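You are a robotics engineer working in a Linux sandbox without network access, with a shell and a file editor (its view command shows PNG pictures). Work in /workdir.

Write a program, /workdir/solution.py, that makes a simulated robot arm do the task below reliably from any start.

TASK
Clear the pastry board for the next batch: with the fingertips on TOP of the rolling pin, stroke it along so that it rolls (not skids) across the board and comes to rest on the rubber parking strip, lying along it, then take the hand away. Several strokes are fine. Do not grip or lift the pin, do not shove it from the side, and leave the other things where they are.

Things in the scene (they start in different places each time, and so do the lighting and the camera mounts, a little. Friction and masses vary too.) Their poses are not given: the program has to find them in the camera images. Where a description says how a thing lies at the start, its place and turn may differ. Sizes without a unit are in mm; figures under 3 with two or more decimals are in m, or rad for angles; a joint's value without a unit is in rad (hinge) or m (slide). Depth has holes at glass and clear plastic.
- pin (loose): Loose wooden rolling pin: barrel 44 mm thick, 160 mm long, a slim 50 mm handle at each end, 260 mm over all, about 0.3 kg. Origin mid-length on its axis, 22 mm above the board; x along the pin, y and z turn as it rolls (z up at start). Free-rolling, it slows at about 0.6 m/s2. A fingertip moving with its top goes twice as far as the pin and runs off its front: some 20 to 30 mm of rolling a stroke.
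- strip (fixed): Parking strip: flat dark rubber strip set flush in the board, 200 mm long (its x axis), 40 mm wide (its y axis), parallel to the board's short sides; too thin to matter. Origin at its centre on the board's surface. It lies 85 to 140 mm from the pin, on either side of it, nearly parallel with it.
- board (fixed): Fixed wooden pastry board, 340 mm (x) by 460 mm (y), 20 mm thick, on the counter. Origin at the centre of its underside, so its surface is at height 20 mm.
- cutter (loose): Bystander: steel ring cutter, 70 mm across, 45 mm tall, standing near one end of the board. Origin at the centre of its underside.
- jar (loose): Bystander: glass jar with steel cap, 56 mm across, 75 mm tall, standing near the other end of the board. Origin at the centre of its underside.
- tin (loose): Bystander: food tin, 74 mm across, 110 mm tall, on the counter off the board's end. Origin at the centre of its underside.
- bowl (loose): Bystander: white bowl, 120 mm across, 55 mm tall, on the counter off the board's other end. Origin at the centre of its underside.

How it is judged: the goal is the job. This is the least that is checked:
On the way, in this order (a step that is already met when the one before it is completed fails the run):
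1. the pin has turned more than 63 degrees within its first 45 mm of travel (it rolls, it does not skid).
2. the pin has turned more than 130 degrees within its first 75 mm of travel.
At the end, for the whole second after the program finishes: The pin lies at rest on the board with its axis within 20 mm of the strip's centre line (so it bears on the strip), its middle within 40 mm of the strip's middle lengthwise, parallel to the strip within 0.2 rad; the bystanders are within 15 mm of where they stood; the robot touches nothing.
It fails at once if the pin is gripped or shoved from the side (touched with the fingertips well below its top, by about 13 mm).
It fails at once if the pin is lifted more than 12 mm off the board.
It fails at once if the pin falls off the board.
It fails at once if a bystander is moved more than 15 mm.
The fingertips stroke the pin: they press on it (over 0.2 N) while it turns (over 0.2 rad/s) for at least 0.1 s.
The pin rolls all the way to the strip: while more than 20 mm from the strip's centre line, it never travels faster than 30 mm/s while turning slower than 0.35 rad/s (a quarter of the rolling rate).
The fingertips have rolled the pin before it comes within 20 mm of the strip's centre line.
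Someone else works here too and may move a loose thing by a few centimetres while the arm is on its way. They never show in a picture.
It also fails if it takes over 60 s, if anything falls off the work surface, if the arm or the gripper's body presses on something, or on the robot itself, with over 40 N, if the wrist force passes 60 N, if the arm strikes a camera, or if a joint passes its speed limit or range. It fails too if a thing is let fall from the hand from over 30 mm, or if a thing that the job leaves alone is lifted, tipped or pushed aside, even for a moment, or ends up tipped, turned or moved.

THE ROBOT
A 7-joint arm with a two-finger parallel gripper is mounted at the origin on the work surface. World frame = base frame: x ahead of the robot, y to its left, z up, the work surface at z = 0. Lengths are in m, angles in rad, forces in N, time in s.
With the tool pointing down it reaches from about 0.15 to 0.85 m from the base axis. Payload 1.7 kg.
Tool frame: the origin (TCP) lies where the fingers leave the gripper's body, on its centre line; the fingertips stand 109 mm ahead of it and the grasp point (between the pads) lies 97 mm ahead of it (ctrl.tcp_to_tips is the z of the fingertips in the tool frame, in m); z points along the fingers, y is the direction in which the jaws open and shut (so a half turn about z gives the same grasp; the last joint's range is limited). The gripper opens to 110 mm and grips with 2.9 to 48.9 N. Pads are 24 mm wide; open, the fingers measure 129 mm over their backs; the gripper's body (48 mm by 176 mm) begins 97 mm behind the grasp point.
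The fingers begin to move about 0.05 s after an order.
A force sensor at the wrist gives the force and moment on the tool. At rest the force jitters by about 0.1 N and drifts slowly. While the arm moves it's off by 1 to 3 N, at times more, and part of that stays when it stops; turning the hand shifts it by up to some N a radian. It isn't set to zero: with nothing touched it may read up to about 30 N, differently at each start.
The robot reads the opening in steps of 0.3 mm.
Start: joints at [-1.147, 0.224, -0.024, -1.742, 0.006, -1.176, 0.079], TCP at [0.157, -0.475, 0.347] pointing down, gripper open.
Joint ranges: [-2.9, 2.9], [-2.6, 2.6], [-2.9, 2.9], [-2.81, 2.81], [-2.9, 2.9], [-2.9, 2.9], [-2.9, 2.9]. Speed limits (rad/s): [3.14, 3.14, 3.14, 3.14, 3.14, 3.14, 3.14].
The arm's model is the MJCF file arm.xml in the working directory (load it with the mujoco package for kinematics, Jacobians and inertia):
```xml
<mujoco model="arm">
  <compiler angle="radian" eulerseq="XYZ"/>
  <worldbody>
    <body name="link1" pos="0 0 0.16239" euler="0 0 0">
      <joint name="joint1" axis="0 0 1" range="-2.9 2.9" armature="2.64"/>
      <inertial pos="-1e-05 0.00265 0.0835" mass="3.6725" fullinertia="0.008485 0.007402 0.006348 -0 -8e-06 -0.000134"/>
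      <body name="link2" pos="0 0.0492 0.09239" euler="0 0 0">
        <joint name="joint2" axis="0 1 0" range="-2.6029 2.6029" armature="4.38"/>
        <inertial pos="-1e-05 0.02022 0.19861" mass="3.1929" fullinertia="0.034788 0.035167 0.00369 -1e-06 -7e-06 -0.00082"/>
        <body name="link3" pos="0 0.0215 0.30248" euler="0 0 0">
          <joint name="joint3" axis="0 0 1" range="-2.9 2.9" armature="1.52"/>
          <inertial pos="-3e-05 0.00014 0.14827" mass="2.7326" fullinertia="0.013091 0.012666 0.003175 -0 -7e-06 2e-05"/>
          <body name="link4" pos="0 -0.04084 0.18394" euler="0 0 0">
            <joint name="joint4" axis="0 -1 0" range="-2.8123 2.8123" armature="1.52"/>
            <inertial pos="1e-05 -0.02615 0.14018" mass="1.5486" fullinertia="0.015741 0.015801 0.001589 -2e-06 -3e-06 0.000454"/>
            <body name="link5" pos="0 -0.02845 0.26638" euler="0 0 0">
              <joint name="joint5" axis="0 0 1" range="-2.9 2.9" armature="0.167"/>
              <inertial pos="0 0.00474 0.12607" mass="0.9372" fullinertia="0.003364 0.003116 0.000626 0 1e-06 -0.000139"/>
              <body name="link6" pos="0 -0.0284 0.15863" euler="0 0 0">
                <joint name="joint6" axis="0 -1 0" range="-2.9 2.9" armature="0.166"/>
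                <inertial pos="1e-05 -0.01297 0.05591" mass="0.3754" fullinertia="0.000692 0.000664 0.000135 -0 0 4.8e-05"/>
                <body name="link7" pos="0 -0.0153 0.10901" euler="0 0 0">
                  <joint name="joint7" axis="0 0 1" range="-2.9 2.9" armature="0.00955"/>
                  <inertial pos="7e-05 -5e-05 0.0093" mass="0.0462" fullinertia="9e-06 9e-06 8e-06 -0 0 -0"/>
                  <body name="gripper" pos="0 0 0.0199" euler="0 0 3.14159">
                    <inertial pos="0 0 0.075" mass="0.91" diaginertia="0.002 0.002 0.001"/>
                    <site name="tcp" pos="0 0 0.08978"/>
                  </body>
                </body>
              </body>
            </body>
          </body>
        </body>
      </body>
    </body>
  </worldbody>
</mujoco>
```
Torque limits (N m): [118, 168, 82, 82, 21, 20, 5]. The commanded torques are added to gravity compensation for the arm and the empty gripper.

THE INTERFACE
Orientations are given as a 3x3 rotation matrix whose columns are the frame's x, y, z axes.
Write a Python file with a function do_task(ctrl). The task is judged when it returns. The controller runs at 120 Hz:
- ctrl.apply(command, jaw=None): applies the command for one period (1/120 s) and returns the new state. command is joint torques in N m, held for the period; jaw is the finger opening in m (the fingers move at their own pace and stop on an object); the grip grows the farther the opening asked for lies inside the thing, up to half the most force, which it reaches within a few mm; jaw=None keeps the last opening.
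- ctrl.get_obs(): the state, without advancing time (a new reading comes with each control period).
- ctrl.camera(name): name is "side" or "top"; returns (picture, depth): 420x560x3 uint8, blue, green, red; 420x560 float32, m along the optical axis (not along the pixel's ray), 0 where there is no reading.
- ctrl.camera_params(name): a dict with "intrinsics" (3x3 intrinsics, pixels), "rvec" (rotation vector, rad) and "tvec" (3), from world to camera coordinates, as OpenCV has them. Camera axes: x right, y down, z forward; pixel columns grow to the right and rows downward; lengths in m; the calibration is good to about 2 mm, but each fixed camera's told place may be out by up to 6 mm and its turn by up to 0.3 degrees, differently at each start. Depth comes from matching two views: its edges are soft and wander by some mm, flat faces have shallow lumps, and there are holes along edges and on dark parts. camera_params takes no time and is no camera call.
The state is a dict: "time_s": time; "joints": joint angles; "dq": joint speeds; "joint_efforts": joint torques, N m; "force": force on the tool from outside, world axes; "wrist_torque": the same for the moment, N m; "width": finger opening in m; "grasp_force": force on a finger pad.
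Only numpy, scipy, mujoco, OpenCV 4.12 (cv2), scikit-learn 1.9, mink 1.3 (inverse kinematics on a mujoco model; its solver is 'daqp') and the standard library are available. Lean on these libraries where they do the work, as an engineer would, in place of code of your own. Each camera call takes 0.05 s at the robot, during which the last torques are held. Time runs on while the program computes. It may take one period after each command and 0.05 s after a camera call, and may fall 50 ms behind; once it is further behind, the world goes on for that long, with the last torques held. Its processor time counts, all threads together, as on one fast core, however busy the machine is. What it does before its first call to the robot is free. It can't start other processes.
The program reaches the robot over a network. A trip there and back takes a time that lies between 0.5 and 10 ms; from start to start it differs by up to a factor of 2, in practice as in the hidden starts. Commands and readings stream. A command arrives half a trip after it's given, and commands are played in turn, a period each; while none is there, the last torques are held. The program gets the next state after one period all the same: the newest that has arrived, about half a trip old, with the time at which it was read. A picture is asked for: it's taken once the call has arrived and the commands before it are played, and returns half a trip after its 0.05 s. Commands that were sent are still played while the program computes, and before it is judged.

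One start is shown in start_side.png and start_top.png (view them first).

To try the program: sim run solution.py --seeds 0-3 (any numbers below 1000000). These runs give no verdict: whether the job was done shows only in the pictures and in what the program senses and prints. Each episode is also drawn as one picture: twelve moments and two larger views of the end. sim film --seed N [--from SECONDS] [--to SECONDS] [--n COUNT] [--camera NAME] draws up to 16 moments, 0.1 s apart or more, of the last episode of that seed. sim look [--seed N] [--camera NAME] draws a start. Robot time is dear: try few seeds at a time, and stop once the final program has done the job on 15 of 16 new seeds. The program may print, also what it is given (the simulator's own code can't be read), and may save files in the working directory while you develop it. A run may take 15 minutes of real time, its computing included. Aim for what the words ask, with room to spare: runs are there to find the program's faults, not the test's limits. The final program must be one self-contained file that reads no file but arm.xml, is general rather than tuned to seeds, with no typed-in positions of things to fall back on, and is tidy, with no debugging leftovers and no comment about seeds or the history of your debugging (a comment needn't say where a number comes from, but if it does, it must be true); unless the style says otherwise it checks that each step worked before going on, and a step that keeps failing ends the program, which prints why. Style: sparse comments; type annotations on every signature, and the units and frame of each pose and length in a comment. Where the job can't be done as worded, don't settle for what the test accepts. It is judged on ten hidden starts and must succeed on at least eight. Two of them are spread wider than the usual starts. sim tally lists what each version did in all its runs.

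View /workdir/start_side.png

View /workdir/start_top.png

```bash
cd /workdir; ls -la; sim --help; sim run --help; sim look --help; sim film --help; nproc
```

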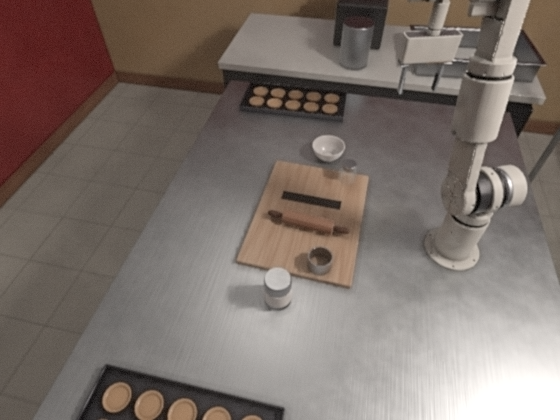

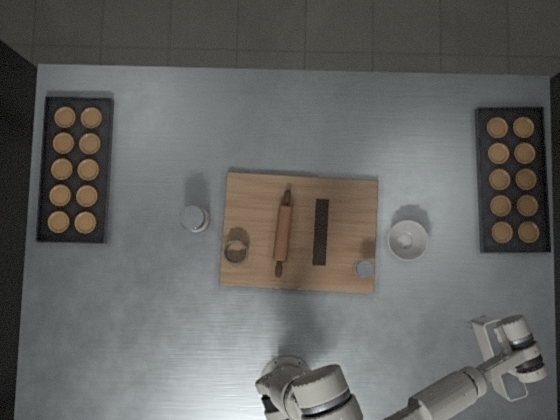

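```text
total 620
drwxr-xr-x  3 agent agent   4096 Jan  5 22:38 .
drwxr-xr-x 23 root  root    4096 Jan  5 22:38 ..
-rw-r--r--  1 agent agent   2395 Jan  1  1970 arm.xml
drwxr-xr-x  2 agent agent   4096 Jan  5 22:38 pics
-rw-r--r--  1 agent agent 303795 Jan  1  1970 start_side.png
-rw-r--r--  1 agent agent 309236 Jan  1  1970 start_top.png
usage: sim [-h] {run,look,film,tally} ...

positional arguments:
  {run,look,film,tally}

options:
  -h, --help            show this help message and exit
usage: sim run [-h] [--seeds SEEDS] [--film] program

positional arguments:
  program

options:
  -h, --help     show this help message and exit
  --seeds SEEDS
  --film
usage: sim look [-h] [--seed SEED] [--camera CAMERA]

options:
  -h, --help       show this help message and exit
  --seed SEED
  --camera CAMERA
usage: sim film [-h] [--seed SEED] [--from START] [--to STOP] [--n N]
                [--camera CAMERA]

options:
  -h, --help       show this help message and exit
  --seed SEED
  --from START
  --to STOP
  --n N
  --camera CAMERA
4
```

```bash
cd /workdir; mkdir -p data; cat > grab.py <<'E'
import numpy as np, pickle, time, os
def do_task(ctrl):
    d={}
    for n in ('top','side'):
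        d[n]=[ctrl.camera(n) for _ in range(3)]; d[n+'_p']=ctrl.camera_params(n)
    d['obs']=ctrl.get_obs()
    f='data/g_%d.pkl'%time.time_ns()
    pickle.dump(d,open(f,'wb')); print(f, ctrl.tcp_to_tips, d['obs'], d['top_p'], d['side_p'])
E
sim run grab.py --seeds 0-7; ls data pics
```

```text
seed 0: ran (1.61 s)
  peaks (forces smoothed over 0.04 s; joint_speed as a share of its limit): {'wrist_N': 0.02, 'joint_speed': 0.0}
  printed:
    data/g_1799188763557516476.pkl 0.1087 {'time_s': 0.3083, 'joints': array([-1.14728685,  0.22428057, -0.02384711, -1.74298049,  0.00580737,
           -1.175754  ,  0.0792016 ]), 'dq': array([ 8.22738035e-04, -8.92636548e-05,  1.94658956e-03,  2.06015334e-03,
           -2.08375817e-03, -9.53003671e-04,  4.16685650e-04]), 'joint_efforts': array([ 6.32998084e-03, -1.84701573e+01, -7.47483426e-01,  1.04188239e+01,
           -4.80655394e-01, -3.31841716e-03, -3.08605697e-03]), 'force': array([  4.75707006,   8.82777499, -14.93204724]), 'wrist_torque': array([ 0.29630793, -0.02032082,  0.08291306]), 'grasp_force': 0.0, 'width': 0.11026} {'intrinsics': array([[549.83090159,   0.        , 287.66404536],
           [  0.        , 549.83090159, 205.10393668],
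           [  0.        ,   0.        ,   1.        ]]), 'rvec': array([ 2.18029489, -2.15626488,  0.11147955]), 'tvec': array([8.49947066e-04, 5.34616002e-01, 1.60621118e+00])} {'intrinsics': array([[389.65197736,   0.        , 277.57797698],
           [  0.        , 389.65197736, 206.2350482 ],
           [  0.        ,   0.        ,   1.        ]]), 'rvec': array([ 0.30463455, -2.84716951,  1.08757851]), 'tvec': array([0.52333199, 0.11585096, 1.20747209])}
seed 1: ran (1.61 s)
  peaks (forces smoothed over 0.04 s; joint_speed as a share of its limit): {'wrist_N': 0.02, 'joint_speed': 0.0}
  printed:
    data/g_1799188763549347030.pkl 0.1087 {'time_s': 0.3083, 'joints': array([-1.14729538,  0.22428137, -0.02384655, -1.74298932,  0.00581499,
           -1.17576921,  0.07921053]), 'dq': array([-0.00170369, -0.00132675, -0.00125494, -0.0016184 ,  0.00044856,
           -0.00010033,  0.00117837]), 'joint_efforts': array([ 2.07406621e-04, -1.84794379e+01, -7.46161666e-01,  1.04245067e+01,
           -4.81714135e-01,  1.65953117e-03, -1.91854633e-03]), 'force': array([ 1.32424831, -8.43659333, -3.89539194]), 'wrist_torque': array([0.0192588 , 0.0040476 , 0.01724172]), 'grasp_force': 0.0, 'width': 0.11026} {'intrinsics': array([[549.83090159,   0.        , 287.66404536],
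           [  0.        , 549.83090159, 205.10393668],
           [  0.        ,   0.        ,   1.        ]]), 'rvec': array([ 2.1911209 , -2.15806377,  0.13372627]), 'tvec': array([-0.00780446,  0.53716183,  1.58674595])} {'intrinsics': array([[389.65197736,   0.        , 277.57797698],
           [  0.        , 389.65197736, 206.2350482 ],
           [  0.        ,   0.        ,   1.        ]]), 'rvec': array([ 0.25456946, -2.86321184,  1.09739094]), 'tvec': array([0.51147958, 0.10635825, 1.21328259])}
seed 2: ran (1.61 s)
  peaks (forces smoothed over 0.04 s; joint_speed as a share of its limit): {'wrist_N': 0.02, 'joint_speed': 0.0}
  printed:
    data/g_1799188763542644265.pkl 0.1087 {'time_s': 0.3083, 'joints': array([-1.1472948 ,  0.22428726, -0.02385713, -1.74298674,  0.00580342,
           -1.1757495 ,  0.07919747]), 'dq': array([-5.77844156e-05,  1.82822924e-03, -5.56315236e-04,  1.63548836e-03,
            1.64690293e-03,  8.79281155e-04, -1.97818979e-03]), 'joint_efforts': array([ 2.45184855e-03, -1.84789173e+01, -7.42889434e-01,  1.04254200e+01,
           -4.79306700e-01, -1.20880554e-03, -8.98985224e-04]), 'force': array([ -0.32123371,  -3.12729755, -12.93028925]), 'wrist_torque': array([ 0.0578854 , -0.18838069,  0.05768087]), 'grasp_force': 0.0, 'width': 0.11026} {'intrinsics': array([[549.83090159,   0.        , 287.66404536],
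           [  0.        , 549.83090159, 205.10393668],
           [  0.        ,   0.        ,   1.        ]]), 'rvec': array([ 2.15996392, -2.15730855,  0.08566955]), 'tvec': array([0.03277978, 0.52772334, 1.59016269])} {'intrinsics': array([[389.65197736,   0.        , 277.57797698],
           [  0.        , 389.65197736, 206.2350482 ],
           [  0.        ,   0.        ,   1.        ]]), 'rvec': array([ 0.33199984, -2.84759124,  1.09702771]), 'tvec': array([0.52393141, 0.12783887, 1.21526558])}
seed 3: ran (1.61 s)
  peaks (forces smoothed over 0.04 s; joint_speed as a share of its limit): {'wrist_N': 0.02, 'joint_speed': 0.0}
  printed:
    data/g_1799188763547198518.pkl 0.1087 {'time_s': 0.3083, 'joints': array([-1.14729609,  0.22428245, -0.02385198, -1.74296758,  0.00580601,
           -1.17576235,  0.07918884]), 'dq': array([-8.22972354e-04, -2.11741120e-03,  7.66657651e-04, -3.36963021e-04,
            5.58330945e-04, -8.48228753e-05,  6.08997426e-04]), 'joint_efforts': array([ 8.73796497e-04, -1.84774231e+01, -7.46139594e-01,  1.04267631e+01,
           -4.78160109e-01, -1.31292571e-03,  4.67995403e-03]), 'force': array([4.28122519, 0.15583592, 0.54277573]), 'wrist_torque': array([-0.00139601, -0.05209413,  0.02964758]), 'grasp_force': 0.0, 'width': 0.11026} {'intrinsics': array([[549.83090159,   0.        , 287.66404536],
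           [  0.        , 549.83090159, 205.10393668],
           [  0.        ,   0.        ,   1.        ]]), 'rvec': array([ 2.19858139, -2.16619305,  0.07778988]), 'tvec': array([-0.00851455,  0.51464267,  1.63520551])} {'intrinsics': array([[389.65197736,   0.        , 277.57797698],
           [  0.        , 389.65197736, 206.2350482 ],
           [  0.        ,   0.        ,   1.        ]]), 'rvec': array([ 0.28954257, -2.86995401,  1.0792009 ]), 'tvec': array([0.52035609, 0.08949176, 1.21752944])}
seed 4: ran (1.61 s)
  peaks (forces smoothed over 0.04 s; joint_speed as a share of its limit): {'wrist_N': 0.02, 'joint_speed': 0.0}
  printed:
    data/g_1799188767005536972.pkl 0.1087 {'time_s': 0.3083, 'joints': array([-1.14729233,  0.22427404, -0.02384946, -1.74296021,  0.00578797,
           -1.17576158,  0.07919799]), 'dq': array([ 2.16101801e-03,  9.67865645e-04,  3.90109551e-04,  2.70608630e-04,
           -2.99040013e-05,  9.32503132e-04, -1.23211945e-03]), 'joint_efforts': array([ 8.09336842e-04, -1.84762848e+01, -7.40320925e-01,  1.04279847e+01,
           -4.75113095e-01, -3.58649519e-03, -1.87313808e-03]), 'force': array([-10.5743869 ,  -1.04015402,  -3.2812376 ]), 'wrist_torque': array([-0.05266268,  0.29630366,  0.07400045]), 'grasp_force': 0.0, 'width': 0.11026} {'intrinsics': array([[549.83090159,   0.        , 287.66404536],
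           [  0.        , 549.83090159, 205.10393668],
           [  0.        ,   0.        ,   1.        ]]), 'rvec': array([ 2.13788725, -2.1973106 ,  0.10935954]), 'tvec': array([0.01263342, 0.55036827, 1.61041949])} {'intrinsics': array([[389.65197736,   0.        , 277.57797698],
           [  0.        , 389.65197736, 206.2350482 ],
           [  0.        ,   0.        ,   1.        ]]), 'rvec': array([ 0.32084287, -2.83307729,  1.08589046]), 'tvec': array([0.53592848, 0.11128659, 1.20145398])}
seed 5: ran (1.61 s)
  peaks (forces smoothed over 0.04 s; joint_speed as a share of its limit): {'wrist_N': 0.02, 'joint_speed': 0.0}
  printed:
    data/g_1799188767011487036.pkl 0.1087 {'time_s': 0.3083, 'joints': array([-1.14730348,  0.22426817, -0.02386623, -1.74298633,  0.00581066,
           -1.17575722,  0.07920788]), 'dq': array([-0.0004748 , -0.00034013,  0.00070971, -0.00155693, -0.0026302 ,
            0.00099568,  0.00029634]), 'joint_efforts': array([ 7.96283330e-04, -1.84740321e+01, -7.44256319e-01,  1.04251378e+01,
           -4.77030699e-01, -1.30100267e-02, -4.03899134e-03]), 'force': array([  1.92208369, -10.49424242,  -2.10813337]), 'wrist_torque': array([-0.70366818, -0.07396281, -0.32263373]), 'grasp_force': 0.0, 'width': 0.11026} {'intrinsics': array([[549.83090159,   0.        , 287.66404536],
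           [  0.        , 549.83090159, 205.10393668],
           [  0.        ,   0.        ,   1.        ]]), 'rvec': array([ 2.16664301, -2.18121519,  0.11006296]), 'tvec': array([6.70742728e-04, 5.28795883e-01, 1.62258610e+00])} {'intrinsics': array([[389.65197736,   0.        , 277.57797698],
           [  0.        , 389.65197736, 206.2350482 ],
           [  0.        ,   0.        ,   1.        ]]), 'rvec': array([ 0.25035661, -2.86247731,  1.07112804]), 'tvec': array([0.51430019, 0.09602979, 1.22437655])}
seed 6: ran (1.6 s)
  peaks (forces smoothed over 0.04 s; joint_speed as a share of its limit): {'wrist_N': 0.02, 'joint_speed': 0.0}
  printed:
    data/g_1799188767026228397.pkl 0.1087 {'time_s': 0.3, 'joints': array([-1.14731538,  0.22427404, -0.02385389, -1.74298347,  0.00580062,
           -1.1757689 ,  0.07919637]), 'dq': array([ 3.72488085e-06, -1.77258987e-04,  7.20406276e-04, -5.69129936e-04,
            6.77667451e-04,  2.33037887e-04,  7.30353853e-04]), 'joint_efforts': array([ 4.36248302e-03, -1.84785334e+01, -7.41641700e-01,  1.04217094e+01,
           -4.79127389e-01, -4.58946427e-03,  3.27242351e-03]), 'force': array([-4.7990453 , 11.56077758,  1.28794161]), 'wrist_torque': array([ 0.37504638,  0.17638284, -0.33145768]), 'grasp_force': 0.0, 'width': 0.11026} {'intrinsics': array([[549.83090159,   0.        , 287.66404536],
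           [  0.        , 549.83090159, 205.10393668],
           [  0.        ,   0.        ,   1.        ]]), 'rvec': array([ 2.18602785, -2.14474858,  0.13747865]), 'tvec': array([-0.01424007,  0.54990305,  1.57927535])} {'intrinsics': array([[389.65197736,   0.        , 277.57797698],
           [  0.        , 389.65197736, 206.2350482 ],
           [  0.        ,   0.        ,   1.        ]]), 'rvec': array([ 0.30147513, -2.8455748 ,  1.08932932]), 'tvec': array([0.5303424 , 0.09066069, 1.21239873])}
seed 7: ran (1.61 s)
  peaks (forces smoothed over 0.04 s; joint_speed as a share of its limit): {'wrist_N': 0.02, 'joint_speed': 0.0}
  printed:
    data/g_1799188767003946661.pkl 0.1087 {'time_s': 0.3083, 'joints': array([-1.14728545,  0.22428502, -0.02385568, -1.74298518,  0.00581151,
           -1.17575819,  0.07919248]), 'dq': array([ 0.00078232, -0.00165752, -0.00020707,  0.00052826, -0.00024106,
            0.0008728 ,  0.00088375]), 'joint_efforts': array([ 1.97322419e-03, -1.84795644e+01, -7.43022833e-01,  1.04293350e+01,
           -4.80868052e-01, -1.18879184e-02,  7.01950306e-03]), 'force': array([ 2.45278298, -8.38094492,  0.81773104]), 'wrist_torque': array([-0.19867199, -0.06855168, -0.08174362]), 'grasp_force': 0.0, 'width': 0.11026} {'intrinsics': array([[549.83090159,   0.        , 287.66404536],
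           [  0.        , 549.83090159, 205.10393668],
           [  0.        ,   0.        ,   1.        ]]), 'rvec': array([ 2.18783284, -2.12475368,  0.11484842]), 'tvec': array([0.0086739, 0.5396805, 1.5910116])} {'intrinsics': array([[389.65197736,   0.        , 277.57797698],
           [  0.        , 389.65197736, 206.2350482 ],
           [  0.        ,   0.        ,   1.        ]]), 'rvec': array([ 0.27234638, -2.84967416,  1.06499021]), 'tvec': array([0.51933661, 0.08765833, 1.20045171])}
8 run
data:
g_1799188763542644265.pkl
g_1799188763547198518.pkl
g_1799188763549347030.pkl
g_1799188763557516476.pkl
g_1799188767003946661.pkl
g_1799188767005536972.pkl
g_1799188767011487036.pkl
g_1799188767026228397.pkl

pics:
```

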